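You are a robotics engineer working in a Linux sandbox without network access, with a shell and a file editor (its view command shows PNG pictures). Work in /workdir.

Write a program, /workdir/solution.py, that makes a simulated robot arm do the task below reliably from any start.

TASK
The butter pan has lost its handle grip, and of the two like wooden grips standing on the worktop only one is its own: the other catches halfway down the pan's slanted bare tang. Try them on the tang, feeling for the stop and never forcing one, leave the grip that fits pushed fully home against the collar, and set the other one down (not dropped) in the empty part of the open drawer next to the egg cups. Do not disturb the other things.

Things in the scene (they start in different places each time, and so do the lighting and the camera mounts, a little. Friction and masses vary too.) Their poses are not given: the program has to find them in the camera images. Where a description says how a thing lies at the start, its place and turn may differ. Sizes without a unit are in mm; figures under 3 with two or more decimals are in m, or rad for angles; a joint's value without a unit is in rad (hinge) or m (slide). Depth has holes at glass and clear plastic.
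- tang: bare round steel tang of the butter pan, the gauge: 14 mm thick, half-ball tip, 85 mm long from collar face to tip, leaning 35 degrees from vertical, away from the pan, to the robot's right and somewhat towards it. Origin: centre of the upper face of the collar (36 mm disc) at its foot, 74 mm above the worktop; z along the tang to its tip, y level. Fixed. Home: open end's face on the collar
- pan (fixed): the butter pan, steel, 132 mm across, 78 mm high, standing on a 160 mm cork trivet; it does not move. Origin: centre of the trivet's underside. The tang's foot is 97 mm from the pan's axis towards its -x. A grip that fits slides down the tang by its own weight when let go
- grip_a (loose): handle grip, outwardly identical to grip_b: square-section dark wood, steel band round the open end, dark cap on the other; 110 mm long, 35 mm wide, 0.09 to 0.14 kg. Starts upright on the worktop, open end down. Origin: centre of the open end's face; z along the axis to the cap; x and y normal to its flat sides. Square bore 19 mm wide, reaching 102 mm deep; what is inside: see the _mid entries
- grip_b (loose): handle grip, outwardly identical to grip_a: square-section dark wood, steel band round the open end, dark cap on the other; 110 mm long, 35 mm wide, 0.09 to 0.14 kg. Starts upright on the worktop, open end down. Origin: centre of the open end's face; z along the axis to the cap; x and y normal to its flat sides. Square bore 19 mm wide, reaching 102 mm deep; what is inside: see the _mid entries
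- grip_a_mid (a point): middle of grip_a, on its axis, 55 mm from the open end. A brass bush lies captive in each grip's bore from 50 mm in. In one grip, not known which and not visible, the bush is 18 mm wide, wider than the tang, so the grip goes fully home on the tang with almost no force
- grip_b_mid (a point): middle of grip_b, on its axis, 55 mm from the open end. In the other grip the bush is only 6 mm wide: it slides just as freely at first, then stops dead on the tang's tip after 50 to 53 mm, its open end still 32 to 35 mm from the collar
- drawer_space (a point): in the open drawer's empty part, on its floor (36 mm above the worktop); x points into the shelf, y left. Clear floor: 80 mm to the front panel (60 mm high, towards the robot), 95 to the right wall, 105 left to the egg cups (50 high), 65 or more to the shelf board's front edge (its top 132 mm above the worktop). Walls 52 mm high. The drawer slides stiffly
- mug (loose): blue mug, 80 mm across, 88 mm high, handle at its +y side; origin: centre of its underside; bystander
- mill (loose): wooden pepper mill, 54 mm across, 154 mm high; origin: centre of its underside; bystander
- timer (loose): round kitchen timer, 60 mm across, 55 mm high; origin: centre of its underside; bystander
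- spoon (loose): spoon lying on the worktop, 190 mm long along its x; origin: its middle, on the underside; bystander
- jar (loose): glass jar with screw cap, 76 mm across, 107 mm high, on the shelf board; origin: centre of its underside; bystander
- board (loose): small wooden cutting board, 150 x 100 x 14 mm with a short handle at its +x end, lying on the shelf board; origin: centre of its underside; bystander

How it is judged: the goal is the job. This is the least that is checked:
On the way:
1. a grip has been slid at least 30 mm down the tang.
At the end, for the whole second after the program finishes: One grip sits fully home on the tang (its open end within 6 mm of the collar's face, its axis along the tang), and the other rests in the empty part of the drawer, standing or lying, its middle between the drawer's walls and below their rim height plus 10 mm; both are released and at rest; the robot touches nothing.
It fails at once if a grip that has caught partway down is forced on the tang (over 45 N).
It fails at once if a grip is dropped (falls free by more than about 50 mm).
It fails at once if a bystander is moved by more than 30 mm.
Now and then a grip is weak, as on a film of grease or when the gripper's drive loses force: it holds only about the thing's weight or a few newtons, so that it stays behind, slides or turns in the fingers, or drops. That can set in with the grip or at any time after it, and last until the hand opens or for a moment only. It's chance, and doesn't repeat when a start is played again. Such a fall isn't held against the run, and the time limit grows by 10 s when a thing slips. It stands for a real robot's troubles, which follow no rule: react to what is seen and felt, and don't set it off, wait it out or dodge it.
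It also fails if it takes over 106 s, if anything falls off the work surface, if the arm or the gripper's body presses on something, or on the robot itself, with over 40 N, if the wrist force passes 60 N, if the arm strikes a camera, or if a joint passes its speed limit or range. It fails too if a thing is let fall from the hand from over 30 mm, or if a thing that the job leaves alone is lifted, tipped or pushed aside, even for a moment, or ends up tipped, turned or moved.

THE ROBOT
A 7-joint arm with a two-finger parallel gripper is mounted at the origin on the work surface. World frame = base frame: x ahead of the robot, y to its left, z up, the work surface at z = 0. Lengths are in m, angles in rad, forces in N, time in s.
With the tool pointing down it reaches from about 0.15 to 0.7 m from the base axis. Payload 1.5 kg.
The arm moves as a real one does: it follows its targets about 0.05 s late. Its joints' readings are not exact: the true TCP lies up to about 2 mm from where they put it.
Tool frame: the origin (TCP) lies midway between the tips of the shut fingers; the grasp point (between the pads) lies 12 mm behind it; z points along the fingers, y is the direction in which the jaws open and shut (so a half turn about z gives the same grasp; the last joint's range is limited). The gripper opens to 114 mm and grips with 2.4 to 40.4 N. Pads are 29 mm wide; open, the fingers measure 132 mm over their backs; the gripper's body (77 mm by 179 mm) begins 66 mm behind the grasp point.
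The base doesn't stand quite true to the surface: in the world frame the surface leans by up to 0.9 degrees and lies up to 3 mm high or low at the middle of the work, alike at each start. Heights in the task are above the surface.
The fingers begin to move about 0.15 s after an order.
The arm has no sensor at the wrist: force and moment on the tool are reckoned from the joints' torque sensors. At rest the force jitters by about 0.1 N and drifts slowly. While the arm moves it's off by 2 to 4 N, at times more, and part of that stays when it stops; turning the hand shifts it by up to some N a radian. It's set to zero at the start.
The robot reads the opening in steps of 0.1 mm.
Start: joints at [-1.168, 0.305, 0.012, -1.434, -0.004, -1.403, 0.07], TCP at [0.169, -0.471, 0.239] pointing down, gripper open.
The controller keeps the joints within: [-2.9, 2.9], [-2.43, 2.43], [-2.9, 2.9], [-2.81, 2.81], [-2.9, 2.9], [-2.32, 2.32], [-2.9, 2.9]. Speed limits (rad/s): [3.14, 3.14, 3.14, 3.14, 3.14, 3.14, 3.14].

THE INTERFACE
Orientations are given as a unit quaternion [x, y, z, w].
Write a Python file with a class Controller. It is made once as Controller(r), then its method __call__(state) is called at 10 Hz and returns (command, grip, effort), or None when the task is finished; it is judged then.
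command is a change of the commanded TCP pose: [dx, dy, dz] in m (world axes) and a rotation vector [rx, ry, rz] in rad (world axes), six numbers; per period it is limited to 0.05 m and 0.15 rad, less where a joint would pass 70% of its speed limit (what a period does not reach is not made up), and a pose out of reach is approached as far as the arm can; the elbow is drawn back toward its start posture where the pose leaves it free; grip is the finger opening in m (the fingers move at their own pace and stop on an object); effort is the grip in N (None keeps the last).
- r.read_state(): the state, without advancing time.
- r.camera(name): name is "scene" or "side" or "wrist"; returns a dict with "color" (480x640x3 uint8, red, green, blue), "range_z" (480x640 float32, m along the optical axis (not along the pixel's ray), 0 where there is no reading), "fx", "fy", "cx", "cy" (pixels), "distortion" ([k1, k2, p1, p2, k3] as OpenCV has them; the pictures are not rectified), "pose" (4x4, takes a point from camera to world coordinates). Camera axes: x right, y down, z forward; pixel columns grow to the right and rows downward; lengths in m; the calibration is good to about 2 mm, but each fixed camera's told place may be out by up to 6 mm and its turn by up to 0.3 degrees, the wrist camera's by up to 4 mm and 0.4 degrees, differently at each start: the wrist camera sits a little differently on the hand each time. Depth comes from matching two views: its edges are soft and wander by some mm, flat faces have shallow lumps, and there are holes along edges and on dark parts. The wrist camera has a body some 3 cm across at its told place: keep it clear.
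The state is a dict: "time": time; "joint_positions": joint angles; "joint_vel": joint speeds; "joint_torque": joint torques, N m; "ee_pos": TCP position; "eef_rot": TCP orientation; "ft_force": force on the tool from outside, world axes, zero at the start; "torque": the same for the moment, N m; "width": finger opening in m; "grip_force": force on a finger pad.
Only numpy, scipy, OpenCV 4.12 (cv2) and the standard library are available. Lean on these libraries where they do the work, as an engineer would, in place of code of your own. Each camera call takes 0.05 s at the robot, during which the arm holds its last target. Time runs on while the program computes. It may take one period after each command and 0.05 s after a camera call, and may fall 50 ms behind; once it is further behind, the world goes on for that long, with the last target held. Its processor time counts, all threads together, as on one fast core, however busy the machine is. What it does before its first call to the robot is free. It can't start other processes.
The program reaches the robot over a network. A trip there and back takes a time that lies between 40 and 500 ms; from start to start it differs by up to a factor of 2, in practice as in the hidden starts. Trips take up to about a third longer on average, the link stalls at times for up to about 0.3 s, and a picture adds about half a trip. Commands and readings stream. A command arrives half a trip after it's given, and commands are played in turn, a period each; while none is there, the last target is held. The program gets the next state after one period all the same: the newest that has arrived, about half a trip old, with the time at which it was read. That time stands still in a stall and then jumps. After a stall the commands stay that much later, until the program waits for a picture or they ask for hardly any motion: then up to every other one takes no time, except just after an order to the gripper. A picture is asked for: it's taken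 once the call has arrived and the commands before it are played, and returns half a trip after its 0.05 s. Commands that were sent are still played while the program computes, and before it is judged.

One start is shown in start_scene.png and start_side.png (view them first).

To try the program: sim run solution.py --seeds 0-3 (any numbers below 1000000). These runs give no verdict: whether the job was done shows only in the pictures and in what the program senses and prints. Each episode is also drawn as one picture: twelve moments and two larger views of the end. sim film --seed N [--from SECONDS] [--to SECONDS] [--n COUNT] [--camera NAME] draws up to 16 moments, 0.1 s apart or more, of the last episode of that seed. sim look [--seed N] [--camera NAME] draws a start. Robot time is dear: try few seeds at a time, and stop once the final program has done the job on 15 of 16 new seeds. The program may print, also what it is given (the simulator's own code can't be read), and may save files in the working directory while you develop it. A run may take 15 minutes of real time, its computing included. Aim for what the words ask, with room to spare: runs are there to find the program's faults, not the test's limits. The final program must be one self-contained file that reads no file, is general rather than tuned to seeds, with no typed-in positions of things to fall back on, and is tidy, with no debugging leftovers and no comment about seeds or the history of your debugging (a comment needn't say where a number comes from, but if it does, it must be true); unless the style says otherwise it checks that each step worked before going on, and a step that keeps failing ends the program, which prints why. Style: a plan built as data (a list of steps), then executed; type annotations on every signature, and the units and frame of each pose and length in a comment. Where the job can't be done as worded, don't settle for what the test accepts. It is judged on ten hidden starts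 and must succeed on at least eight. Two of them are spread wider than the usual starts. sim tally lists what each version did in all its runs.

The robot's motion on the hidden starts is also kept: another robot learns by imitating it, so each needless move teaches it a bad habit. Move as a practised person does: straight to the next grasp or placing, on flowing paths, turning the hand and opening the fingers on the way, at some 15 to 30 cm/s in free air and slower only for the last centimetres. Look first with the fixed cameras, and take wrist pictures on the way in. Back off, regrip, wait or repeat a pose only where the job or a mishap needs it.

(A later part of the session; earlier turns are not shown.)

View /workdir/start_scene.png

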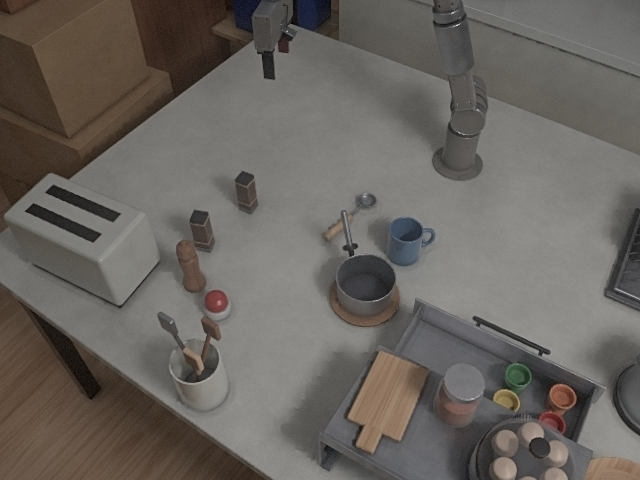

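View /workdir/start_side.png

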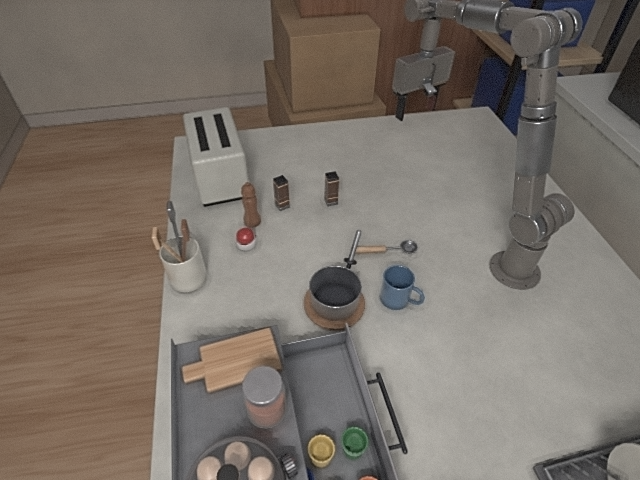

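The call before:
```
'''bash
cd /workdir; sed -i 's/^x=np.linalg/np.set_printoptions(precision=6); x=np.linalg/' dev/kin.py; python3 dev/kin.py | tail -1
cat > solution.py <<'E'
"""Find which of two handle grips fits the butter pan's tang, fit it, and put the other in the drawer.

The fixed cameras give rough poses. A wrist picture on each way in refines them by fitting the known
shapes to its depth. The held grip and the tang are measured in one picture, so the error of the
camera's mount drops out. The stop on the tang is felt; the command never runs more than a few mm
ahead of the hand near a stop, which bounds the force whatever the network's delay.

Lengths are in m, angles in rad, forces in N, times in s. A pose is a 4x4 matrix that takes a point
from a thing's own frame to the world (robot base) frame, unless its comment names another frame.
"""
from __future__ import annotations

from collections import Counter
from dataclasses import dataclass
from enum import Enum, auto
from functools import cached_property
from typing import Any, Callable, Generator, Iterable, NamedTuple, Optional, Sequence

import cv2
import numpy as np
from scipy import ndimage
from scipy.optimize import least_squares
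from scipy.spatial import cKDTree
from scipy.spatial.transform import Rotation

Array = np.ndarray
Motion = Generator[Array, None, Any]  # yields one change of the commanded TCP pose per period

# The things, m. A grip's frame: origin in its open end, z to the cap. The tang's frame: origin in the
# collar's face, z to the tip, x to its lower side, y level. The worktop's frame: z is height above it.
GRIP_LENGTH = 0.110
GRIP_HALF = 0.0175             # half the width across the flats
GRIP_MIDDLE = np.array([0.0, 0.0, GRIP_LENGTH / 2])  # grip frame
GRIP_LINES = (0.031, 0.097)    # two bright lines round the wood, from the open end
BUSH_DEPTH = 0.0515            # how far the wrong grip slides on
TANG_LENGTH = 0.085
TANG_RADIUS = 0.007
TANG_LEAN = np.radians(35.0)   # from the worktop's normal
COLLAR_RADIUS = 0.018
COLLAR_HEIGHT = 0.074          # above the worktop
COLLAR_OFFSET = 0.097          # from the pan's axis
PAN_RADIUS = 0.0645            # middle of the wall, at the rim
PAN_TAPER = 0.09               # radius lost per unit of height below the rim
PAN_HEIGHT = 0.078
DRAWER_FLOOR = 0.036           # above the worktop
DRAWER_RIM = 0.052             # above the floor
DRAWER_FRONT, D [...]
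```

        back, origins = poses[:, :3, :3].transpose(0, 2, 1), poses[:, None, :3, 3]
        points = FACE_POINTS @ back + origins
        facing = (FACE_NORMALS @ back * unit(self.pose[:3, 3] - points)).sum(-1)
        pixels, depth = self.project(points)
        seen = cv2.remap(self.local, pixels.astype(np.float32), None, cv2.INTER_NEAREST)
        weight = np.where((facing > 0.1) & (seen[..., 2] > 0), facing, 0.0)
        weight /= np.maximum(weight.sum(1, keepdims=True), 10.0)
        there = np.abs(grip_distance((apply(self.pose, seen) - origins) @ poses[:, :3, :3])) < tolerance
        return (weight * there).sum(1), (weight * (~there & (seen[..., 2] > depth))).sum(1)

    def support(self, poses: Sequence[Array], tolerance: float) -> Array:
        """From -1 to 1, how well the picture bears out a grip at each pose."""
        there, through = self.agreement(poses, tolerance)
        return there - through


def in_ring(points: Array) -> Array:
    radius = np.hypot(points[:, 0], points[:, 1])
    return (radius > SEARCH_RING[0]) & (radius < SEARCH_RING[1]) & (points[:, 0] > -0.1)


def layer(points: Array, low: float, high: float) -> Array:
    return points[(points[:, 2] > low) & (points[:, 2] < high)]


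def thinned(points: Array, count: int) -> Array:
    return points[::max(1, len(points) // count)]


def voxels(points: Array, size: float, least: int) -> Array:
    """One point for each cube of side `size` (m) that holds `least` points or more."""
    key = np.floor(points / size).astype(np.int64) @ [1, 1 << 12, 1 << 24]
    _, first, count = np.unique(key, return_index=True, return_counts=True)
    return points[first[count >= least]]


def fit_worktop(view: View) -> Array:
    """The worktop's pose as this picture has it; its origin lies on the base axis."""
    points = layer(view.cloud(4)[0], -0.022, 0.022).astype(float)
    points = points[in_ring(points)]
    if len(points) < 300:
        raise StepFailed("the worktop is not to be seen")
    design = np.column_stack([points[:, :2], np.ones(len(points))])
    plane = np.array([0.0, 0.0, np.median(points[:, 2])])
    for band in (0.012, 0.007, 0.005, 0.004):
        near = np.abs(points[:, 2] - design @ plane) < band
        plane = np.linalg.lstsq(design[near], points[near, 2], rcond=None)[0]
    return frame(plane[2] * UP, np.array([-plane[0], -plane[1], 1.0]), heading(0))


# ---------------------------------------------------------------- rough poses from the fixed cameras

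CELL = 0.004  # m, side of a cell of the top-down maps
MAP_CORNER = np.array([-0.12, -SEARCH_RING[1] - 0.02])  # m, worktop frame
MAP_SIZE = tuple(((SEARCH_RING[1] + 0.02 - MAP_CORNER) / CELL).astype(int))


def cells(points: Array) -> tuple[Array, Array]:
    return tuple(((points[:, :2] - MAP_CORNER) / CELL).astype(int).T)


def top_down(points: Array) -> Array:
    """Map of the worktop, indexed [x, y], that is 1 in the cells that hold a point."""
    image = np.zeros(MAP_SIZE, np.float32)
    image[cells(points)] = 1
    return image


def ring_mean(image: Array, inner: float, outer: float) -> Array:
    """Mean of a top-down map over a ring (radii in m) round each cell."""
    n = int(outer / CELL) + 1
    radius = CELL * np.hypot(*np.mgrid[-n:n + 1, -n:n + 1])
    ring = ((radius >= inner) & (radius <= outer)).astype(np.float32)
    return cv2.filter2D(image, -1, ring / ring.sum())


def take_peak(score: Array, least: float, what: str) -> Array:
    """Place (m, worktop frame) of a map's highest cell; it is wiped, with its surroundings, from the map."""
    i, j = np.unravel_index(np.argmax(score), score.shape)
    if score[i, j] < least:
        raise StepFailed(f"{what} is not to be seen")
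    cv2.circle(score, (int(j), int(i)), int(0.04 / CELL), -1.0, cv2.FILLED)
    return (np.array([i, j]) + 0.5) * CELL + MAP_CORNER


def tang_frame(pan_centre: Array, lean_azimuth: float) -> Array:
    """The tang's pose in the worktop frame."""
    out = heading(lean_azimuth)
    foot = np.append(pan_centre, COLLAR_HEIGHT) + COLLAR_OFFSET * out
    return frame(foot, np.sin(TANG_LEAN) * out + np.cos(TANG_LEAN) * UP, out)


def find_tang(points: Array) -> Array:
    """Pose of the tang from points, both in the worktop frame: the pan's rim first, then the rod beside it."""
    rim = layer(points, 0.055, PAN_HEIGHT + 0.008)
    score = (ring_mean(top_down(rim), PAN_RADIUS - 0.005, PAN_RADIUS + 0.004)
             - ring_mean(top_down(layer(points, 0.04, 0.3)), 0, 0.05))
    centre = take_peak(score, 0.3, "the pan")
    rim = thinned(rim[np.abs(np.linalg.norm(rim[:, :2] - centre, axis=1) - PAN_RADIUS) < 0.012], 500)
    centre = least_squares(lambda c: np.linalg.norm(rim[:, :2] - c, axis=1) - PAN_RADIUS, centre,
                           loss="soft_l1", f_scale=0.002).x
    near = layer(points, 0.06, 0.16)
    near = near[np.linalg.norm(near[:, :2] - centre, axis=1) < 0.17]
    angles = np.radians(np.arange(-180, 180, 2.0))
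    rod = apply(tang_frame(np.zeros(2), 0.0), np.outer(np.linspace(0, 0.08, 9), UP))
    rods = np.array([rod @ turn(UP * a).T for a in angles]) + np.append(centre, 0)
    distance = cKDTree(near).query(rods, k=4)[0].mean(-1)
    support = ndimage.gaussian_filter1d(np.exp(-(distance / 0.012) ** 2).mean(1), 1.0, mode="wrap")
    if support.max() < 0.25:
        raise StepFailed("the tang is not to be seen")
    return tang_frame(centre, angles[np.argmax(support)])


def find_drawer(points: Array) -> Array:
    """Pose of the drawer's empty spot from points, both in the worktop frame: x into the shelf, y left."""
    floor = top_down(layer(points, DRAWER_FLOOR - 0.006, DRAWER_FLOOR + 0.006))
    spot = take_peak(ring_mean(floor, 0, 0.075), 0.5, "the drawer's floor")
    walls = layer(points, DRAWER_FLOOR + 0.02, DRAWER_FLOOR + DRAWER_RIM + 0.01)[:, :2] - spot
    walls = walls[np.linalg.norm(walls, axis=1) < 0.18]

    def wall(angle: float) -> tuple[float, float]:
        """Support for, and distance (m) of, a wall that lies in this direction from the spot."""
        count = np.bincount((np.clip(walls @ heading(angle)[:2], 0.038, 0.142) / 0.002).astype(int), minlength=72)
        count = ndimage.gaussian_filter1d(count[20:70].astype(float), 1.0)
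        return count.max(), 0.041 + 0.002 * np.argmax(count)

    angles = azimuth(spot) + np.radians(np.arange(-66, 45, 1.5))
    yaw = max(angles, key=lambda a: wall(a + np.pi)[0] + wall(a - np.pi / 2)[0])
    rough = frame(np.append(spot, DRAWER_FLOOR), UP, heading(yaw))
    return shifted(rough, [DRAWER_FRONT - wall(yaw + np.pi)[1], DRAWER_RIGHT - wall(yaw - np.pi / 2)[1], 0])


def find_standing_grips(points: Array, brightness: Array) -> list[Array]:
    """Places (m, worktop frame) of the two dark, free-standing tops at a grip's height."""
    at_height = np.abs(points[:, 2] - GRIP_LENGTH) < 0.008
    dark = at_height & (brightness < 0.65 * np.median(brightness[np.abs(points[:, 2]) < 0.004]))
    score = (ring_mean(top_down(points[dark]), 0, 0.018)
             - 2 * ring_mean(top_down(points[at_height]), 0.034, 0.05)
             - ring_mean(top_down(layer(points, GRIP_LENGTH + 0.015, 0.2)), 0, 0.025))
    return [np.append(take_peak(score, 0.15, f"the {which} grip"), 0.0) for which in ("first", "second")]


def best_outline(views: Sequence[View], pose: Array) -> Array:
    """A standing grip's pose, turned about its axis so that its outline best covers the dark pixels."""
    zoom, half, slack = 3, 48, 5  # the patch's half side and the allowed shift are in pixels
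    corners = box_surface([-GRIP_HALF, -GRIP_HALF, 0], [GRIP_HALF, GRIP_HALF, GRIP_LENGTH], 1.0)
    options = [turned(pose, UP * a) for a in np.radians(np.arange(0, 90, 6.0))]
    score = np.zeros(len(options))
    for view in views:
        centre = view.project(apply(pose, GRIP_MIDDLE))[0]
        patch = cv2.getRectSubPix(view.color[..., 2].copy(), (2 * half + 1,) * 2, tuple(centre), patchType=cv2.CV_32F)
        dark = np.clip((0.62 - patch / np.percentile(patch, 70)) / 0.15, -1, 1).astype(np.float32)
        dark = cv2.resize(dark, None, fx=zoom, fy=zoom)
        for i, option in enumerate(options):
            outline = (view.project(apply(option, corners))[0] - centre + half - slack + 0.5) * zoom
            mask = np.zeros(np.subtract(dark.shape, 2 * slack * zoom), np.float32)
            cv2.fillConvexPoly(mask, cv2.convexHull(outline.astype(np.int32)), 1.0)
            score[i] += cv2.matchTemplate(dark, mask, cv2.TM_CCORR).max()
    return options[np.argmax(score)]


def find_strays(points: Array) -> list[Array]:
    """Grip poses that might explain the largest clumps among points, both in the worktop frame."""
    labels = cv2.connectedComponents(cv2.dilate(top_down(points), np.ones((2, 2))).astype(np.uint8))[1][cells(points)]
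    guesses = []
    for label, count in Counter(labels.tolist()).most_common(4):
        if count < 40:
            break
        clump = points[labels == label]
        centre = clump.mean(0)
        axis = np.linalg.eigh(np.cov(clump.T))[1][:, -1]
        if abs(axis[2]) < 0.9:
            guesses.append(shifted(frame(centre - 0.010 * UP, axis, UP), -GRIP_MIDDLE))
        top = np.percentile(clump[:, 2], 95)
        if top > GRIP_LENGTH - 0.015:
            cap = layer(clump, top - 0.012, top + 0.012).mean(0)
            guesses += [pose_of(turn(UP * a), cap - GRIP_LENGTH * UP) for a in (0.0, np.pi / 4)]
    return guesses


# ---------------------------------------------------------------- exact poses from the wrist camera

def robust_fit(residuals: Callable[[Array], Array], start: Array, scales: Array) -> Array:
    """Parameters that bring distances (m) to zero, found coarse to fine with strays left out."""
    for noise in (0.004, 0.001):
        start = least_squares(residuals, start, loss="cauchy", f_scale=noise, x_scale=scales,
                              ftol=1e-4, xtol=1e-4, max_nfev=15).x
    return start


def fit_grip(points: Array, guess: Array, turns: str, within: float) -> Array:
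    """Pose of a grip fitted to the points `within` (m) of a guess; it may turn about the named own axes only."""
    local = apply(invert(guess), points)
    local = thinned(local[grip_distance(local) < within], 600)
    if len(local) < 30:
        return guess
    axes = np.eye(3)[["xyz".index(name) for name in turns]]

    def change(x: Array) -> Array:
        return turned(pose_of(np.eye(3), x[:3]), x[3:] @ axes, GRIP_MIDDLE)

    scales = np.array([0.005] * 3 + [0.15] * len(turns))
    return guess @ change(robust_fit(lambda x: off_grip(local, change(x)), np.zeros(len(scales)), scales))


def beside_hand(view: View, width: float, stride: int) -> Array:
    """The points (m, world) of a wrist picture that are not on the hand, its fingers `width` (m) apart."""
    points = view.cloud(stride)[0]
    x, y, z = apply(invert(view.tcp), points).T
    fingers = (np.abs(x) < 0.022) & (z < 0.006) & (np.abs(y) > width / 2 - 0.006) & (np.abs(y) < width / 2 + 0.03)
    return points[~fingers & (z > 0.008 - PALM)]


def locate_resting(view: View, points: Array, guess: Array, turns: str) -> Array:
    """Pose of a grip that rests near `guess`, from a wrist picture and its points."""
    points = points[off_grip(points, guess) < 0.03]
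    fits = [fit_grip(points, turned(guess, UP * roll), turns, 0.02) for roll in (0.0, -0.5, 0.5)]
    pose = fit_grip(points, fits[np.argmax(view.support(fits, 0.003))], turns, 0.006)
    if view.support([pose], 0.004)[0] < 0.5:
        raise GripLost("the grip is not where it was expected")
    return pose


def locate_held(view: View, in_hand: Array) -> Array:
    """The held grip's pose in the tool frame; since `in_hand` it may have slid or turned between the pads."""
    pads = apply(invert(in_hand), [0.0, 0.0, -0.012])  # m, grip frame
    options = [view.tcp @ shifted(turned(in_hand, [0, angle, 0], pads), [side, 0, slide])
               for angle in np.radians(np.arange(-64, 65, 8.0)) for slide in np.arange(-0.048, 0.049, 0.006)
               for side in ((0.0,) if abs(angle) < 0.01 else (-0.004, 0.004))]
    points = beside_hand(view, 2 * GRIP_HALF, 2)
    points = points[np.linalg.norm(points - view.tcp[:3, 3], axis=1) < 0.14]
    fits = [fit_grip(points, options[i], "y", 0.010) for i in np.argsort(-view.support(options, 0.005))[:2]]
    pose = fit_grip(points, fits[np.argmax(view.support(fits, 0.002))], "y", 0.005)
    if view.support([pose], 0.004)[0] < 0.3:
        raise StepFailed("the grip in the hand cannot be made out")
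    return invert(view.tcp) @ pose


def cap_end_first(view: View, pose: Array) -> Array:
    """A lying grip's pose with z to the cap, told from where the bright lines cross its best-seen side."""
    towards = apply(invert(pose), view.pose[:3, 3])
    side = turned(pose, UP * np.round(azimuth(towards) / (np.pi / 2)) * np.pi / 2)
    along = np.linspace(0, GRIP_LENGTH, 111)  # a sample per mm
    strip = np.array([[[GRIP_HALF, y, z] for z in along] for y in np.linspace(-0.01, 0.01, 7)])
    pixels = view.project(apply(side, strip))[0].astype(np.float32)
    red = np.log(5.0 + np.median(cv2.remap(view.color, pixels, None, cv2.INTER_LINEAR)[..., 0], axis=0))
    ridge = ndimage.maximum_filter1d(ndimage.white_tophat(red, 9), 9)
    lines = np.searchsorted(along, GRIP_LINES)
    return pose if ridge[lines].sum() >= ridge[::-1][lines].sum() else turned(pose, [0, np.pi, 0], GRIP_MIDDLE)


def locate_tang(view: View, guess: Array, held: Array) -> Array:
    """Pose of the tang, fitted to the rod, the collar and the pan's wall; `held` is the held grip's pose."""
    worktop = fit_worktop(view)
    points = view.cloud()[0]
    points = points[np.linalg.norm(points - guess[:3, 3], axis=1) < 0.19]
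    points = apply(invert(worktop), points[off_grip(points, held) > 0.008])
    guess = invert(worktop) @ guess

    # Parameters: the pan's centre x and y, the lean's azimuth, a height error, and the wall's own shift outwards.
    def tang_at(x: Array) -> Array:
        return moved(tang_frame(x[:2], x[2]), x[3] * UP)

    def off_tang(x: Array, chosen: Array) -> tuple[Array, Array]:
        local = apply(invert(tang_at(x)), chosen)
        radius, z = np.hypot(local[:, 0], local[:, 1]), local[:, 2]
        rod = np.hypot(radius, z - np.clip(z, 0, TANG_LENGTH - TANG_RADIUS)) - TANG_RADIUS
        return np.minimum(np.abs(rod), np.hypot(np.maximum(radius - COLLAR_RADIUS + 0.001, 0), z)), z

    def off_wall(x: Array, chosen: Array) -> Array:
        radius = np.linalg.norm(chosen[:, :2] - x[:2] - x[4] * heading(x[2])[:2], axis=1)
        return radius - PAN_RADIUS + PAN_TAPER * (PAN_HEIGHT - chosen[:, 2])

    lean = azimuth(guess[:3, 2])
    x = np.array([*(guess[:3, 3] - COLLAR_OFFSET * heading(lean))[:2], lean, 0.0, 0.0])
    for within in (0.018, 0.005):
        distance, along = off_tang(x, points)
        rod = points[(distance < within) & (along > -0.006)]
        wall = layer(points, 0.025, PAN_HEIGHT + 0.003)
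        wall = thinned(wall[np.abs(off_wall(x, wall)) < within], 250)
        if len(rod) < 60:
            raise StepFailed("the tang is not where it was expected")
        x = robust_fit(lambda p: np.concatenate([off_tang(p, rod)[0], 0.5 * off_wall(p, wall), [p[4]]]),
                       x, np.array([0.005, 0.005, 0.04, 0.005, 0.005]))
    distance, along = off_tang(x, points)
    if np.count_nonzero((distance < 0.002) & (along > TANG_LENGTH - 0.015)) < 25:
        raise StepFailed("the tang's tip cannot be made out")
    return worktop @ tang_at(x)


# ---------------------------------------------------------------- the arm

def forward(joints: Array) -> tuple[Array, Array, Array]:
    """The TCP's pose, and each joint's place (m) and axis in the world."""
    rotation, position = np.eye(3), np.zeros(3)
    places, axes = np.zeros((7, 3)), np.zeros((7, 3))
    for i in range(7):
        places[i], axes[i] = position, rotation @ JOINT_AXES[i]
        rotation = rotation @ turn(JOINT_AXES[i] * joints[i])
        position = position + rotation @ LINKS[i]
    return pose_of(rotation * [-1, -1, 1], position), places, axes


def inverse(goal: Array, joints: Array) -> tuple[Array, bool]:
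    """Joints near the given ones that put the TCP at a nearby pose, and whether the arm can hold them."""
    for pull in (0.1, 0.0, 0.0):
        pose, places, axes = forward(joints)
        error = np.concatenate([goal[:3, 3] - pose[:3, 3], cv2.Rodrigues(goal[:3, :3] @ pose[:3, :3].T)[0][:, 0]])
        jacobian = np.vstack([np.cross(axes, pose[:3, 3] - places).T, axes.T])
        drift = pull * (START_JOINTS - joints)
        joints = joints + drift + jacobian.T @ np.linalg.solve(jacobian @ jacobian.T + 1e-4 * np.eye(6),
                                                               error - jacobian @ drift)
    return joints, bool(np.linalg.norm(error) < 0.004 and joints[3] < -0.25 and (np.abs(joints) < JOINT_RANGE - 0.08).all())


def within_reach(pose: Array) -> Array:
    """A TCP pose, drawn level towards the base if the arm would be all but stretched there."""
    wrist = apply(pose, -LINKS[5]) - LINKS[0, 2] * UP  # m, from the shoulder
    excess = np.hypot(wrist[0], wrist[1]) - np.sqrt(max(WRIST_REACH ** 2 - wrist[2] ** 2, 0.0))
    return moved(pose, -max(excess, 0.0) * heading(azimuth(wrist)))


def coordinates(pose: Array) -> Array:
    """A TCP pose as position (m), lean (rotation vector x, y) and yaw, counted so that the last joint keeps its range."""
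    axis = np.cross(-UP, pose[:3, 2])
    lean = axis / np.sinc(tilt(pose) / np.pi)
    bearing = azimuth(pose[:3, 3])
    return np.array([*pose[:3, 3], *lean[:2], bearing + wrap(azimuth(turn(-lean) @ pose[:3, 0]) - bearing)])


def from_coordinates(c: Array) -> Array:
    return pose_of(turn([c[3], c[4], 0.0]) @ turn(UP * c[5]) @ FLIP, c[:3])


class Leg(NamedTuple):
    pose: Array   # of the TCP at the leg's end
    speed: float  # m/s


class Path:
    """Straight legs, timed for the hand's and the joints' speeds and blended into one flowing motion."""

    def __init__(self, start: Array, joints: Array, legs: Sequence[Leg]) -> None:
        knots, times = [coordinates(start)], [0.0]
        self.possible = True
        for leg in legs:
            change = coordinates(leg.pose) - knots[-1]
            length, angle = np.linalg.norm(change[:3]), np.linalg.norm(change[3:])
            count = int(max(length / 0.04, angle / 0.25)) + 1
            for _ in range(count):
                knots.append(knots[-1] + change / count)
                before, (joints, fine) = joints, inverse(from_coordinates(knots[-1]), joints)
                self.possible &= fine
                times.append(times[-1] + max(length / leg.speed / count, angle / TURN_SPEED / count,
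                                             np.abs(joints - before).max() / JOINT_SPEED))
        self.knots, self.times = np.array(knots), np.array(times)
        self.duration = times[-1] + BLEND

    def at(self, time: float) -> Array:
        """The TCP's pose `time` (s) after the start."""
        window = time - BLEND * np.linspace(0.025, 0.975, 20)
        return from_coordinates(np.array([np.interp(window, self.times, k).mean() for k in self.knots.T]))


class Obstacles:
    """Points (m, world) that a shape carried by the hand should keep away from."""

    def __init__(self, points: Array, shape: Array) -> None:
        self.tree = cKDTree(points, balanced_tree=False)
        self.shape = shape  # m, tool frame

    def cost(self, poses: Iterable[Array]) -> float:
        """0 if the shape keeps the margin at every TCP pose; it grows steeply as it comes nearer."""
        points = np.array([apply(pose, self.shape) for pose in poses])
        distance = np.minimum(self.tree.query(points, distance_upper_bound=MARGIN)[0].min(1), MARGIN)
        return float((3 * (1 - distance / MARGIN) ** 2 + 20 * np.maximum(1 - distance / 0.009, 0)).sum())


class Option(NamedTuple):
    cost: float         # about the rad of turning that it is worth to avoid it
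    poses: list[Array]  # of the TCP, in the order they are passed


class Arm:
    """Turns paths into commands and watches the hand while it moves."""

    def __init__(self, state: dict[str, Any]) -> None:
        self.state = state
        self.target = forward(START_JOINTS)[0]  # the commanded TCP pose
        self.opening = state["width"]           # m, as commanded
        self.holding = False
        self.way_out = np.zeros(3)              # m, world: the straight move that frees the hand from where it is

    @property
    def tcp(self) -> Array:
        return pose_of(Rotation.from_quat(self.state["eef_rot"]).as_matrix(), self.state["ee_pos"])

    def path(self, legs: Sequence[Leg]) -> Path:
        return Path(self.target, np.array(self.state["joint_positions"]), legs)

    def choose(self, options: Sequence[Option], obstacles: Obstacles, what: str) -> list[Array]:
        """The poses of the reachable option that needs little turning and keeps clear of things."""
        here = coordinates(self.target)
        ranked = sorted((Option(o.cost + 0.5 * np.linalg.norm((coordinates(o.poses[0]) - here)[3:]), o.poses)
                         for o in options), key=lambda o: o.cost)
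        best = Option(20.0, [])
        for option in ranked:
            if option.cost >= best.cost:
                break
            cost = option.cost + obstacles.cost(option.poses)
            if cost < best.cost and self.path([Leg(pose, FREE_SPEED) for pose in option.poses]).possible:
                best = Option(cost, option.poses)
        if not best.poses:
            raise StepFailed(f"there is no room or reach to {what}")
        return best.poses

    def route(self, goal: Array, obstacles: Obstacles) -> Path:
        """The quickest clear path to a TCP pose: by the way out, then straight or in an arc over things."""
        start = moved(self.target, self.way_out)
        out = [Leg(start, NEAR_SPEED)] if self.way_out.any() else []
        a, b = coordinates(start), coordinates(goal)

        def via(share: float, height: float) -> Leg:
            c = a + share * (b - a)
            c[2] = height
            return Leg(within_reach(from_coordinates(c)), FREE_SPEED)

        top = max(a[2], b[2])
        arcs = [[]] + [[via(early, top + lift), via(0.8, top + lift)]
                       for lift, early in ((0, 0.3), (0.02, 0.15), (0.05, 0.15), (0.05, 0), (0.09, 0.1), (0.13, 0))]
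        best, least = None, np.inf
        for arc in arcs:
            path = self.path(out + arc + [Leg(goal, FREE_SPEED)])
            if path.duration > least:
                break
            cost = path.duration + obstacles.cost(path.at(t) for t in np.arange(0.3, path.duration, PERIOD))
            if path.possible and cost < least:
                best, least = path, cost
        if best is None:
            raise StepFailed("the way there is out of reach")
        return best

    def command(self, pose: Array) -> Motion:
        """Spend one period going to a TCP pose, then see that the grip is still in the hand."""
        change = np.concatenate([pose[:3, 3] - self.target[:3, 3], turn_between(self.target, pose)])
        self.target = pose
        yield change
        if self.holding and self.state["width"] < 0.028:
            raise GripLost("the grip slipped out of the fingers")

    def follow(self, path: Path, close_at_end: bool = False) -> Motion:
        """Run a path through free air."""
        self.way_out = np.zeros(3)
        calmest = np.inf
        for time in np.arange(PERIOD, path.duration + 0.9 * PERIOD, PERIOD):
            if close_at_end and time > path.duration - PERIOD:
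                self.opening = 0.0
            yield from self.command(path.at(time))
            force = np.linalg.norm(self.state["ft_force"])
            calmest = min(calmest, force)
            if force > max(BUMP_FORCE, calmest + 14.0):
                yield from self.follow(self.path([Leg(self.tcp, FREE_SPEED)]))
                self.way_out = 0.03 * UP
                raise StepFailed("the hand ran into something")

    def feel(self, legs: Sequence[Leg], origin: Array, axis: Array, stops: Sequence[float]) -> Motion:
        """Push along `axis` until something stops the hand, then ease off.

        Depths (m) count along `axis` from the TCP position `origin` (m, world); `stops` are those at which
        a contact may come. Returns the depth reached and whether a stop was felt there.
        """
        def depth(pose: Array) -> float:
            return float((pose[:3, 3] - origin) @ axis)

        path, time = self.path(legs), 0.0
        unloaded = np.array(self.state["ft_force"])
        advance = (self.state["time"], depth(self.tcp))  # when the hand last gained ground, and its depth then
        while True:
            now, reached = self.state["time"], depth(self.tcp)
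            if reached > advance[1] + 0.001 or time < BLEND + 2 * PERIOD:
                advance = (now, reached)
            push = float((unloaded - self.state["ft_force"]) @ axis)
            stopped = push > BUMP_FORCE or (push > STOP_FORCE and now - advance[0] > 0.15)
            if stopped or now - advance[0] > 1.5 or (time >= path.duration and depth(self.target) - reached < 0.002):
                break
            next_stop = min((s for s in stops if reached < s + 0.005), default=stops[-1])
            limit = min(max(reached, next_stop) + LEAD_AT_STOP, max(reached, stops[0]) + LEAD)
            time += PERIOD * np.clip((limit - depth(self.target)) / 0.007, 0, 1)
            yield from self.command(path.at(time))
        for share in (0.5, 1.0):
            yield from self.command(moved(self.target, share * min(reached - depth(self.target), 0.0) * axis))
        return reached, stopped

    def wait_for(self, condition: Callable[[], bool], seconds: float) -> Motion:
        """Hold still until the condition is met or the time is up; returns whether it was met."""
        deadline = self.state["time"] + seconds
        while not condition() and self.state["time"] < deadline:
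            yield from self.command(self.target)
        return condition()

    def release(self) -> Motion:
        self.holding, self.opening = False, OPENING
        self.way_out = -0.06 * self.target[:3, 2]
        if not (yield from self.wait_for(lambda: self.state["width"] > 0.038, 3.0)):
            raise StepFailed("the fingers do not open")


# ---------------------------------------------------------------- the plan

class Place(Enum):
    LOOSE = auto()    # resting somewhere it is not to stay
    HELD = auto()
    ON_TANG = auto()  # let go on the tang, not yet seen to be home or caught
    CAUGHT = auto()   # resting part of the way down the tang
    HOME = auto()
    STOWED = auto()
    LOST = auto()


@dataclass
class Grip:
    name: str
    pose: Array                      # where it last rested
    place: Place = Place.LOOSE
    fits: Optional[bool] = None      # None until one of the two has been tried
    in_hand: Optional[Array] = None  # grip frame -> tool frame, while it is held
    disturbed: bool = False          # it may no longer stand upright


class Step(NamedTuple):
    action: str  # the method of Job that does it
    grip: Optional[Grip] = None


def make_plan(grips: Sequence[Grip]) -> list[Step]:
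    """The steps that remain, as far as the first whose outcome decides the rest."""
    if not grips:
        return [Step("survey")]
    steps = []
    for grip in sorted(grips, key=lambda g: g.place is Place.LOOSE):
        if grip.place is Place.LOST:
            return [Step("search", grip)]
        if grip.place is Place.ON_TANG:
            return [Step("inspect", grip)]
        if grip.place is Place.HOME or (grip.place is Place.STOWED and grip.fits is False):
            continue
        if grip.place is not Place.HELD:
            steps.append(Step("pick", grip))
        if grip.fits is not False:
            return steps + [Step("aim_at_tang", grip), Step("try_on", grip)]
        steps += [Step("aim_at_drawer", grip), Step("set_down", grip)]
    return steps + [Step("finish")]


def grasps(pose: Array) -> Iterable[tuple[float, Array]]:
    """TCP poses that take a grip at `pose` by two of its flats, each with a cost for being unusual."""
    styles = (  # the hand's angle to the axis; height on the axis (m) of the point held; how far (m) it is behind the TCP; cost
        (0, 0.082, 0.012, 0.0), (0, 0.096, 0.012, 0.7), (20, 0.080, 0.012, 1.0), (-20, 0.080, 0.012, 1.0),
        (45, 0.070, 0.005, 1.2), (60, 0.068, 0.007, 1.8), (75, 0.065, 0.008, 2.2), (90, 0.065, 0.010, 2.6))
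    for quarter in range(4):
        for angle, height, behind, cost in styles:
            held_point = turned(shifted(pose, height * UP), UP * quarter * np.pi / 2) @ pose_of(FLIP, np.zeros(3))
            hand = shifted(turned(held_point, [0, -np.radians(angle), 0]), behind * UP)
            if tilt(hand) < np.radians(58):
                yield cost, hand


def square_in_hand(in_hand: Array) -> Array:
    """A grip's pose in the tool frame once the pads have centred it and turned two flats to them; its y is the tool's."""
    axis = in_hand[:3, 2] * [1, 0, 1]
    return frame(in_hand[:3, 3] * [1, 0, 1], axis, np.cross([0, 1, 0], axis))


class Job:
    """What is known of the scene, and the steps that change it."""

    def __init__(self, robot: Any, arm: Arm) -> None:
        self.robot, self.arm = robot, arm
        self.grips: list[Grip] = []
        self.worktop = self.tang = self.drawer = np.eye(4)  # poses, set by the survey
        self.scenery = np.zeros((0, 3))                     # m, world: points on everything but the grips and the robot
        self.done = False

    def run(self) -> Motion:
        """Execute plans until the job is done or one step keeps failing."""
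        failures: Counter[str] = Counter()
        while not self.done:
            for step in make_plan(self.grips):
                label = step.action + (f" {step.grip.name}" if step.grip else "")
                print(f"{self.arm.state['time']:5.1f} s  {label}")
                try:
                    yield from getattr(self, step.action)(*([step.grip] if step.grip else [])) or ()
                except StepFailed as failure:
                    print(f"         failed: {failure}")
                    if isinstance(failure, GripLost):
                        step.grip.place, self.arm.holding = Place.LOST, False
                    failures[label] += 1
                    if failures[label] >= ATTEMPTS:
                        print(f"giving up: '{label}' failed {ATTEMPTS} times, last because {failure}")
                        return
                    yield from self.arm.command(self.arm.target)
                    break
        print("done: one grip is home on the tang and the other is in the drawer")

    # ------------------------------------------------------------ shared parts

    def wrist_view(self) -> View:
        """A wrist picture in free air; if the arm has not kept up with its commands, they go on from where it is."""
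        view = View(self.robot.camera("wrist"))
        self.arm.state = self.robot.read_state()
        if (np.linalg.norm(view.tcp[:3, 3] - self.arm.target[:3, 3]) > 0.006
                or np.linalg.norm(turn_between(view.tcp, self.arm.target)) > 0.03):
            self.arm.target = view.tcp
        return view

    def fixed_views(self) -> list[View]:
        """Pictures from both fixed cameras, their poses corrected so that they agree on the worktop."""
        views = [View(self.robot.camera(name)) for name in ("scene", "side")]
        self.arm.state = self.robot.read_state()
        tops = [fit_worktop(view) for view in views]
        if not self.grips:
            mean = np.mean(tops, axis=0)
            self.worktop = frame(mean[:3, 3], mean[:3, 2], heading(0))
        for view, top in zip(views, tops):
            view.pose = self.worktop @ invert(top) @ view.pose
        return views

    def off_robot(self, points: Array) -> Array:
        """Those of the points (m, world) that are not on the robot."""
        tcp, places, _ = forward(np.array(self.arm.state["joint_positions"]))
        bones = np.vstack([np.linspace(a, b, 12) for a, b in zip(places[:-1], places[1:])])
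        points = points[cKDTree(bones).query(points, distance_upper_bound=0.1)[0] > 0.1]
        x, y, z = apply(invert(tcp), points).T
        return points[~((np.abs(x) < np.where(z < 0.02 - PALM, 0.11, 0.035)) & (np.abs(y) < 0.11) & (z < 0.015) & (z > -0.3))]

    def heights(self, points: Array) -> Array:
        """Heights (m) of world points above the worktop."""
        return apply(invert(self.worktop), points)[:, 2]

    def things(self, but: Optional[Grip] = None) -> Array:
        """Points (m, world) on the scenery and on the grips that rest somewhere, all `but` one."""
        resting = [g for g in self.grips if g is not but and g.place not in (Place.HELD, Place.LOST)]
        return np.vstack([self.scenery] + [apply(g.pose, GRIP_SHAPE) for g in resting])

    def travel(self, goal: Array, carrying: Optional[Grip] = None) -> Motion:
        shape = np.vstack([HAND_SHAPE, apply(carrying.in_hand, GRIP_SHAPE)]) if carrying else HAND_SHAPE
        yield from self.arm.follow(self.arm.route(goal, Obstacles(self.things(), shape)))

    def step_back(self) -> Motion:
        if self.arm.way_out.any():
            goal = within_reach(moved(self.arm.target, self.arm.way_out))
            yield from self.arm.follow(self.arm.path([Leg(goal, NEAR_SPEED)]))

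    def depth_on_tang(self, pose: Array) -> float:
        """How far (m) a grip at `pose` is down the tang; 0 if it is not on it."""
        local = invert(self.tang) @ pose
        on = np.hypot(local[0, 3], local[1, 3]) < 0.013 and local[2, 2] > 0.95 and local[2, 3] > -0.015
        return max(TANG_LENGTH - local[2, 3], 0.0) if on else 0.0

    def on_tang(self, depth: float, like: Array) -> Array:
        """The pose of a grip `depth` (m) down the tang, rolled about it as the pose `like` is."""
        return frame(apply(self.tang, (TANG_LENGTH - depth) * UP), self.tang[:3, 2], like[:3, 0])

    def in_drawer(self, pose: Array) -> bool:
        x, y, z = apply(invert(self.drawer) @ pose, GRIP_MIDDLE)
        return -DRAWER_FRONT < x < DRAWER_BACK and -DRAWER_RIGHT < y < DRAWER_LEFT - GRIP_HALF and 0 < z < DRAWER_RIM + 0.01

    def decide(self, grip: Grip, fits: bool) -> None:
        """Note a trial's outcome; as only one grip fits, it tells about the other too."""
        print(f"         {grip.name} {'fits' if fits else 'catches'}")
        for other in self.grips:
            other.fits = fits if other is grip else not fits

    # ------------------------------------------------------------ steps

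    def survey(self) -> None:
        """Find the tang, the drawer, the grips and everything in the way with the fixed cameras."""
        views = self.fixed_views()
        points, brightness = (np.concatenate(parts) for parts in zip(*(view.cloud() for view in views)))
        near = in_ring(points) & (points[:, 2] > -0.03)
        points, brightness = apply(invert(self.worktop), points[near]), brightness[near]
        raised = layer(points, 0.012, 0.4)
        self.tang = self.worktop @ find_tang(raised)
        self.drawer = self.worktop @ find_drawer(raised)
        poses = [best_outline(views, shifted(self.worktop, place)) for place in find_standing_grips(points, brightness)]
        scenery = self.off_robot(apply(self.worktop, voxels(raised, 0.008, 3)))
        scenery = scenery[np.min([off_grip(scenery, pose) for pose in poses], axis=0) > 0.02]
        self.scenery = np.vstack([scenery, apply(self.tang, np.outer(np.linspace(0, TANG_LENGTH, 10), UP))])

        # A grip that stands close to where the fitted one will be goes first, otherwise the one nearer to the hand.
        def urgency(pose: Array) -> tuple[float, float]:
            room = np.linalg.norm((pose[:3, 3] - apply(self.tang, GRIP_LENGTH * UP))[:2])
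            return min(room, 0.14), np.linalg.norm(pose[:2, 3] - self.arm.target[:2, 3])

        self.grips = [Grip(f"grip {i + 1}", pose) for i, pose in enumerate(sorted(poses, key=urgency))]

    def choose_grasp(self, grip: Grip, seen: Array) -> list[Array]:
        """TCP poses to look at, come up to and hold a grip; `seen` are more points (m, world) to keep clear of."""
        bottom = self.heights(apply(grip.pose, GRIP_SHAPE)).min()
        points = np.vstack([self.things(but=grip), seen])
        points = points[(off_grip(points, grip.pose) > 0.008) & (self.heights(points) > bottom + 0.007)]
        # The jaws end up opening across the slope of the tang or along the drawer, so that is how they should start.
        wanted = azimuth(self.drawer[:3, 0] if grip.fits is False else self.tang[:3, 1])
        options = [Option(cost + 0.6 * abs(wrap(coordinates(hand)[5] - wanted)),
                          [within_reach(shifted(hand, -0.10 * UP)), shifted(hand, -0.05 * UP), hand])
                   for cost, hand in grasps(grip.pose) if self.heights(apply(hand, HAND_SHAPE)).min() > bottom + 0.002]
        return self.arm.choose(options, Obstacles(points, HAND_SHAPE), "take the grip")

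    def pick(self, grip: Grip) -> Motion:
        """Go to a grip, measure it on the way in, and take hold of it."""
        arm = self.arm
        arm.opening = OPENING
        look, near, hand = self.choose_grasp(grip, np.zeros((0, 3)))
        for _ in range(2):
            yield from self.travel(look)
            view = self.wrist_view()
            points = beside_hand(view, arm.state["width"], 1 if grip.disturbed else 2)
            points = points[np.linalg.norm(points - apply(grip.pose, GRIP_MIDDLE), axis=1) < 0.16]
            raised = points[self.heights(points) > self.heights(apply(grip.pose, GRIP_SHAPE)).min() + 0.010]
            grip.pose = locate_resting(view, raised, grip.pose, "xyz" if grip.disturbed else "z")
            if abs(grip.pose[2, 2]) < 0.7:
                grip.pose = cap_end_first(view, grip.pose)
            look, near, hand = self.choose_grasp(grip, voxels(raised, 0.005, 4))
            if hand[:3, 2] @ arm.target[:3, 2] > 0.95 and np.linalg.norm(turn_between(arm.target, hand)) < 1.0:
                break
        yield from arm.follow(arm.path([Leg(near, 0.2), Leg(hand, NEAR_SPEED)]), close_at_end=True)
        yield from arm.wait_for(lambda: arm.state["grip_force"] > 0.6 * EFFORT or arm.state["width"] < 0.028, 2.2)
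        width, force = arm.state["width"], arm.state["grip_force"]
        if abs(width - 2 * GRIP_HALF) > 0.004 or force < 0.6 * EFFORT:
            yield from arm.release()
            raise StepFailed(f"no firm hold: {force:.0f} N at an opening of {width * 1000:.0f} mm")
        depth = self.depth_on_tang(grip.pose)
        arm.way_out = (depth + 0.035) * self.tang[:3, 2] if depth else 0.03 * UP
        arm.holding, grip.place, grip.in_hand = True, Place.HELD, square_in_hand(invert(hand) @ grip.pose)

    def carry(self, grip: Grip, goal: Callable[[], Array]) -> Motion:
        """Bring the grip to the TCP pose from `goal` and measure how it sits in the hand; returns the picture."""
        for _ in range(3):
            yield from self.travel(goal(), grip)
            view = self.wrist_view()
            if self.arm.state["width"] < 0.028:
                raise GripLost("the grip slipped out of the fingers")
            before, grip.in_hand = grip.in_hand, locate_held(view, grip.in_hand)
            slid = np.linalg.norm(grip.in_hand[:3, 3] - before[:3, 3])
            if slid > 0.008:
                print(f"         the grip's open end has moved {slid * 1000:.0f} mm in the hand")
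            if slid < 0.025 and np.linalg.norm(turn_between(before, grip.in_hand)) < 0.2:
                break
        return view

    def aim_at_tang(self, grip: Grip) -> Motion:
        """Bring the grip before the tang's tip, a little aside so that the camera sees both."""
        def goal() -> Array:
            things = self.things()
            options = []
            for roll in np.radians(np.arange(0, 360, 10.0)):
                home = turned(self.tang, UP * roll) @ invert(grip.in_hand)
                look = shifted(moved(home, (TANG_LENGTH + 0.038) * self.tang[:3, 2]), [-0.022, 0, 0])
                # With one pad under the grip, its weight cannot swing it round between the pads.
                swing = abs(home[:3, 1] @ self.tang[:3, 1])
                options.append(Option(1.2 * swing ** 2 + 3 * max(tilt(home) - TANG_LEAN, 0), [look, home]))
            beside = things[off_grip(things, self.tang) > 0.004]
            return self.arm.choose(options, Obstacles(beside, HAND_SHAPE), "put the grip on the tang")[0]

        view = yield from self.carry(grip, goal)
        self.tang = locate_tang(view, self.tang, view.tcp @ grip.in_hand)

    def try_on(self, grip: Grip) -> Motion:
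        """Slide the grip down the tang until it stops, and tell from the depth whether it fits."""
        arm, axis = self.arm, self.tang[:3, 2]
        touching = self.on_tang(0.0, arm.target @ grip.in_hand) @ invert(grip.in_hand)  # TCP pose, open end at the tip
        legs = [Leg(moved(touching, 0.014 * axis), 0.09), Leg(moved(touching, -(TANG_LENGTH + 0.008) * axis), FEEL_SPEED)]
        arm.way_out = 0.05 * axis
        depth, stopped = yield from arm.feel(legs, touching[:3, 3], -axis, (0.0, BUSH_DEPTH, TANG_LENGTH))
        print(f"         {'a' if stopped else 'no'} stop at {depth * 1000:.1f} mm")
        arm.way_out = (depth + 0.035) * axis
        if stopped and abs(depth - BUSH_DEPTH) < 0.005 and not grip.fits:
            grip.pose = arm.target @ grip.in_hand
            self.decide(grip, False)
            return
        view = View(self.robot.camera("wrist"))
        grip.in_hand = locate_held(view, grip.in_hand)
        grip.pose = view.tcp @ grip.in_hand
        seen_depth = self.depth_on_tang(grip.pose)
        if seen_depth < 0.025:
            arm.way_out = (seen_depth + 0.03) * axis
            raise StepFailed("the grip did not go onto the tang")
        grip.place = Place.ON_TANG
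        if stopped and abs(seen_depth - TANG_LENGTH) < 0.004:
            grip.place = Place.HOME
            self.decide(grip, True)
        yield from arm.release()
        arm.way_out += max(depth - seen_depth, 0.0) * axis

    def inspect(self, grip: Grip) -> Motion:
        """See where a grip that was let go on the tang has come to rest."""
        yield from self.step_back()
        view = self.wrist_view()
        options = [turned(self.on_tang(depth, grip.pose), UP * roll)
                   for depth in np.arange(0.02, 0.09, 0.004) for roll in np.radians(np.arange(0, 90, 15.0))]
        points = beside_hand(view, self.arm.state["width"], 2)
        grip.pose = locate_resting(view, points, options[np.argmax(view.support(options, 0.004))], "xyz")
        depth = self.depth_on_tang(grip.pose)
        print(f"         it rests {depth * 1000:.1f} mm down the tang")
        grip.disturbed = True
        grip.place = Place.HOME if depth > TANG_LENGTH - 0.005 else Place.CAUGHT
        if grip.place is Place.HOME or abs(depth - BUSH_DEPTH) < 0.007:
            self.decide(grip, grip.place is Place.HOME)

    def choose_setting(self, grip: Grip) -> list[Array]:
        """TCP poses above the drawer and with the grip resting on its floor, standing if the hold allows."""
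        options = []
        for x, y, aside in ((-0.008, 0.0, 0.0), (-0.03, 0.0, 0.3), (-0.008, -0.025, 0.3), (-0.008, 0.025, 0.3)):
            spot = shifted(self.drawer, [x, y, 0])
            for yaw in np.radians(np.arange(0, 360, 15.0)):
                standing = turned(spot, UP * yaw)
                lying = shifted(turned(shifted(standing, GRIP_HALF * UP), [0, np.pi / 2, 0]), -GRIP_MIDDLE)
                for cost, pose in ((0.0, standing), (1.0, lying), (1.0, turned(lying, UP * np.pi))):
                    hand = pose @ invert(grip.in_hand)
                    if tilt(hand) < np.radians(55):
                        above = within_reach(moved(hand, 0.07 * UP))
                        options.append(Option(cost + aside + tilt(hand), [above, moved(hand, 0.035 * UP), hand]))
        things = self.things()
        shape = np.vstack([HAND_SHAPE, apply(grip.in_hand, GRIP_SHAPE)])
        obstacles = Obstacles(things[self.heights(things) > DRAWER_FLOOR + 0.012], shape)
        return self.arm.choose(options, obstacles, "set the grip down in the drawer")

    def aim_at_drawer(self, grip: Grip) -> Motion:
        """Bring the grip above the drawer's empty part and measure the floor's height under it."""
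        view = yield from self.carry(grip, lambda: self.choose_setting(grip)[0])
        floor = layer(apply(invert(self.drawer), view.cloud(2)[0]), -0.014, 0.014)
        floor = floor[np.hypot(floor[:, 0], floor[:, 1]) < 0.06]
        if len(floor) < 100:
            raise StepFailed("the drawer's floor is not where it was expected")
        self.drawer = shifted(self.drawer, np.median(floor[:, 2]) * UP)

    def set_down(self, grip: Grip) -> Motion:
        """Lower the grip until the drawer's floor carries it, and let go."""
        arm, normal = self.arm, self.drawer[:3, 2]
        _, halfway, resting = self.choose_setting(grip)
        legs = [Leg(halfway, 0.18), Leg(moved(resting, 0.010 * normal), NEAR_SPEED), Leg(moved(resting, -0.007 * normal), FEEL_SPEED)]
        arm.way_out = 0.05 * normal
        _, stopped = yield from arm.feel(legs, resting[:3, 3], -normal, (0.0,))
        if not stopped:
            grip.in_hand = locate_held(View(self.robot.camera("wrist")), grip.in_hand)
        grip.pose = arm.target @ grip.in_hand
        if apply(invert(self.drawer) @ grip.pose, GRIP_SHAPE)[:, 2].min() > (0.025 if stopped else 0.006):
            raise StepFailed("the grip has not reached the drawer's floor")
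        grip.place = Place.STOWED
        yield from arm.release()

    def search(self, grip: Grip) -> Motion:
        """Find a grip that got away: it is on the tang, or it is what has newly appeared in the scene."""
        arm = self.arm
        arm.opening = OPENING
        yield from self.step_back()
        views = self.fixed_views()
        points = np.vstack([view.cloud()[0] for view in views])
        points = points[in_ring(points)]
        points = points[np.abs(self.heights(points) - 0.12) < 0.106]
        points = self.off_robot(points[cKDTree(self.things(but=grip)).query(points, distance_upper_bound=0.013)[0] > 0.013])
        guesses = [self.worktop @ pose for pose in find_strays(apply(invert(self.worktop), points))]
        guesses += [self.on_tang(depth, self.tang) for depth in (BUSH_DEPTH, TANG_LENGTH)]
        poses = [fit_grip(points, guess, "xyz", 0.02) for guess in guesses]
        support = np.array([view.support(poses, 0.007) for view in views])
        claimed = np.array([np.count_nonzero(off_grip(points, pose) < 0.008) for pose in poses])
        score = np.where(claimed > 40, support.max(0) + support.mean(0), -1.0)
        if score.max() < 0.7:
            arm.way_out = 0.06 * UP - 0.12 * heading(azimuth(arm.target[:3, 3]) + 0.5)
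            raise StepFailed("the grip is not to be seen; the arm may be hiding it")
        pose = poses[np.argmax(score)]
        grip.pose = pose if pose[2, 2] >= 0 else turned(pose, [0, np.pi, 0], GRIP_MIDDLE)
        grip.place, grip.disturbed = Place.STOWED if self.in_drawer(grip.pose) else Place.LOOSE, True
        print(f"         found with its middle at {np.round(apply(grip.pose, GRIP_MIDDLE), 3)} m")
        if np.linalg.norm(apply(invert(self.tang) @ grip.pose, GRIP_MIDDLE) - [0, 0, 0.072]) < 0.035 and grip.pose[2, 2] > 0.6:
            grip.pose, grip.place = self.on_tang(BUSH_DEPTH, grip.pose), Place.ON_TANG
            yield from self.travel(self.choose_grasp(grip, np.zeros((0, 3)))[0])

    def finish(self) -> Motion:
        """Draw the hand clear and see that both grips are where they were left."""
        yield from self.step_back()
        views = self.fixed_views()
        for grip in self.grips:
            if np.mean([view.support([grip.pose], 0.009)[0] for view in views]) < -0.2:
                grip.place = Place.LOST
                raise StepFailed(f"{grip.name} is not where it was left")
        self.done = True


class Controller:
    """Called at 10 Hz; returns (change of the TCP pose, finger opening in m, grip in N), or None at the end."""

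    def __init__(self, r: Any) -> None:
        cv2.setNumThreads(1)
        self.arm = Arm(r.read_state())
        self.motion = Job(r, self.arm).run()

    def __call__(self, state: dict[str, Any]) -> Optional[tuple[Array, float, float]]:
        self.arm.state = state
        command = next(self.motion, None)
        return None if command is None else (command, self.arm.opening, EFFORT)
E
cat > dev/t3.py <<'E'
import sys; sys.path.insert(0,'/workdir')
from u import load,pickle
from solution import *
import time
print(forward(START_JOINTS)[0][:3,3]-load(0)['state']['ee_pos'])
log,pics=pickle.load(open('data/e1.pkl','rb')); q=log[0][0]['joint_positions']; E=[]
for l in log:
    s=l[0]; q,ok=inverse(pose_of(Rotation.from_quat(s['eef_rot']).as_matrix(),s['ee_pos']),q); E.append(abs(q-s['joint_positions']))
print('ik',np.max(E,0))
class R:
    def __init__(s,d): s.d=d
    def camera(s,n): return s.d[n]
    def read_state(s): return s.d['state']
ims=[]
for i in range(8):
    d=load(i); a=Arm(d['state']); j=Job(R(d),a); t=time.process_time(); j.survey(); t1=time.process_time()
    look,near,hand=j.choose_grasp(j.grips[0],np.zeros((0,3))); p=a.route(look,Obstacles(j.things(),HAND_SHAPE))
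    print(i,round(t1-t,2),round(time.process_time()-t1,2),len(j.scenery),[(g.pose[:2,3],round(np.degrees(azimuth(g.pose[:3,0])))) for g in j.grips],coordinates(hand),p.duration)
    im=np.zeros((400,600,3),np.uint8); P=j.things(); P=P[np.argsort(P[:,2])]
    for x,y,z in P: cv2.circle(im,(int((0.6-y)*500),int((0.9-x)*500)),1,cv2.applyColorMap(np.uint8([[min(z/0.25*255,255)]]),cv2.COLORMAP_TURBO)[0,0].tolist(),-1)
    ims.append(im)
cv2.imwrite('pics/z.png',np.vstack([np.hstack(ims[:3]),np.hstack(ims[4:7])]))
E
python3 dev/t3.py
```

View /workdir/pics/z.png

```text
[-0.       0.20198 -0.       0.43839 -0.       0.37177 -0.       0.31931  0.       0.05766  0.      -0.05619 -0.      -0.0347 ] 5.828670879282072e-16
[-0.003  -0.0023  0.002 ]
ik [0.4476 0.0391 0.8101 0.1477 0.4872 0.0823 0.3368]
0 1.88 0.1 5842 [(array([ 0.526 , -0.4699]), 48), (array([ 0.422, -0.118]), 48)] [ 0.5262 -0.4708  0.0662  0.0128  0.0023 -0.733 ] 1.8501676171045875
1 1.15 0.1 5582 [(array([ 0.41, -0.21]), 36), (array([ 0.482, -0.45 ]), 78)] [ 0.4099 -0.2107  0.0645  0.0105 -0.0016  0.6283] 1.9263264360235353
2 1.3 0.14 5802 [(array([ 0.454, -0.138]), 18), (array([ 0.518, -0.422]), 78)] [ 0.4537 -0.139   0.0607  0.0134 -0.0048  0.3141] 2.1388035625867943
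3 1.32 0.12 5723 [(array([ 0.494, -0.454]), 84), (array([ 0.554, -0.238]), 24)] [ 0.4938 -0.4544  0.0677  0.0058 -0.0034 -1.6755] 1.7308305783887945
4 1.04 0.05 5894 [(array([ 0.534, -0.334]), 30), (array([ 0.386, -0.182]), 12)] [ 0.5341 -0.3348  0.0654  0.0111  0.0008 -1.0472] 1.9662530028353358
5 1.25 0.08 5532 [(array([ 0.514, -0.122]), 24), (array([ 0.482, -0.41 ]), 42)] [ 0.5139 -0.1227  0.0719  0.0094 -0.0015 -1.1519] 2.3278363008392287
6 1.28 0.07 5385 [(array([ 0.526, -0.354]), 48), (array([ 0.638, -0.334]), 18)] [ 0.5257 -0.3546  0.0704  0.0091 -0.0044 -0.7331] 1.9088491047882863
7 1.19 0.08 5747 [(array([ 0.502, -0.118]), 36), (array([ 0.502, -0.466]), 84)] [ 0.502  -0.1187  0.0727  0.0094 -0.     -0.9425] 2.3079376000064817
```

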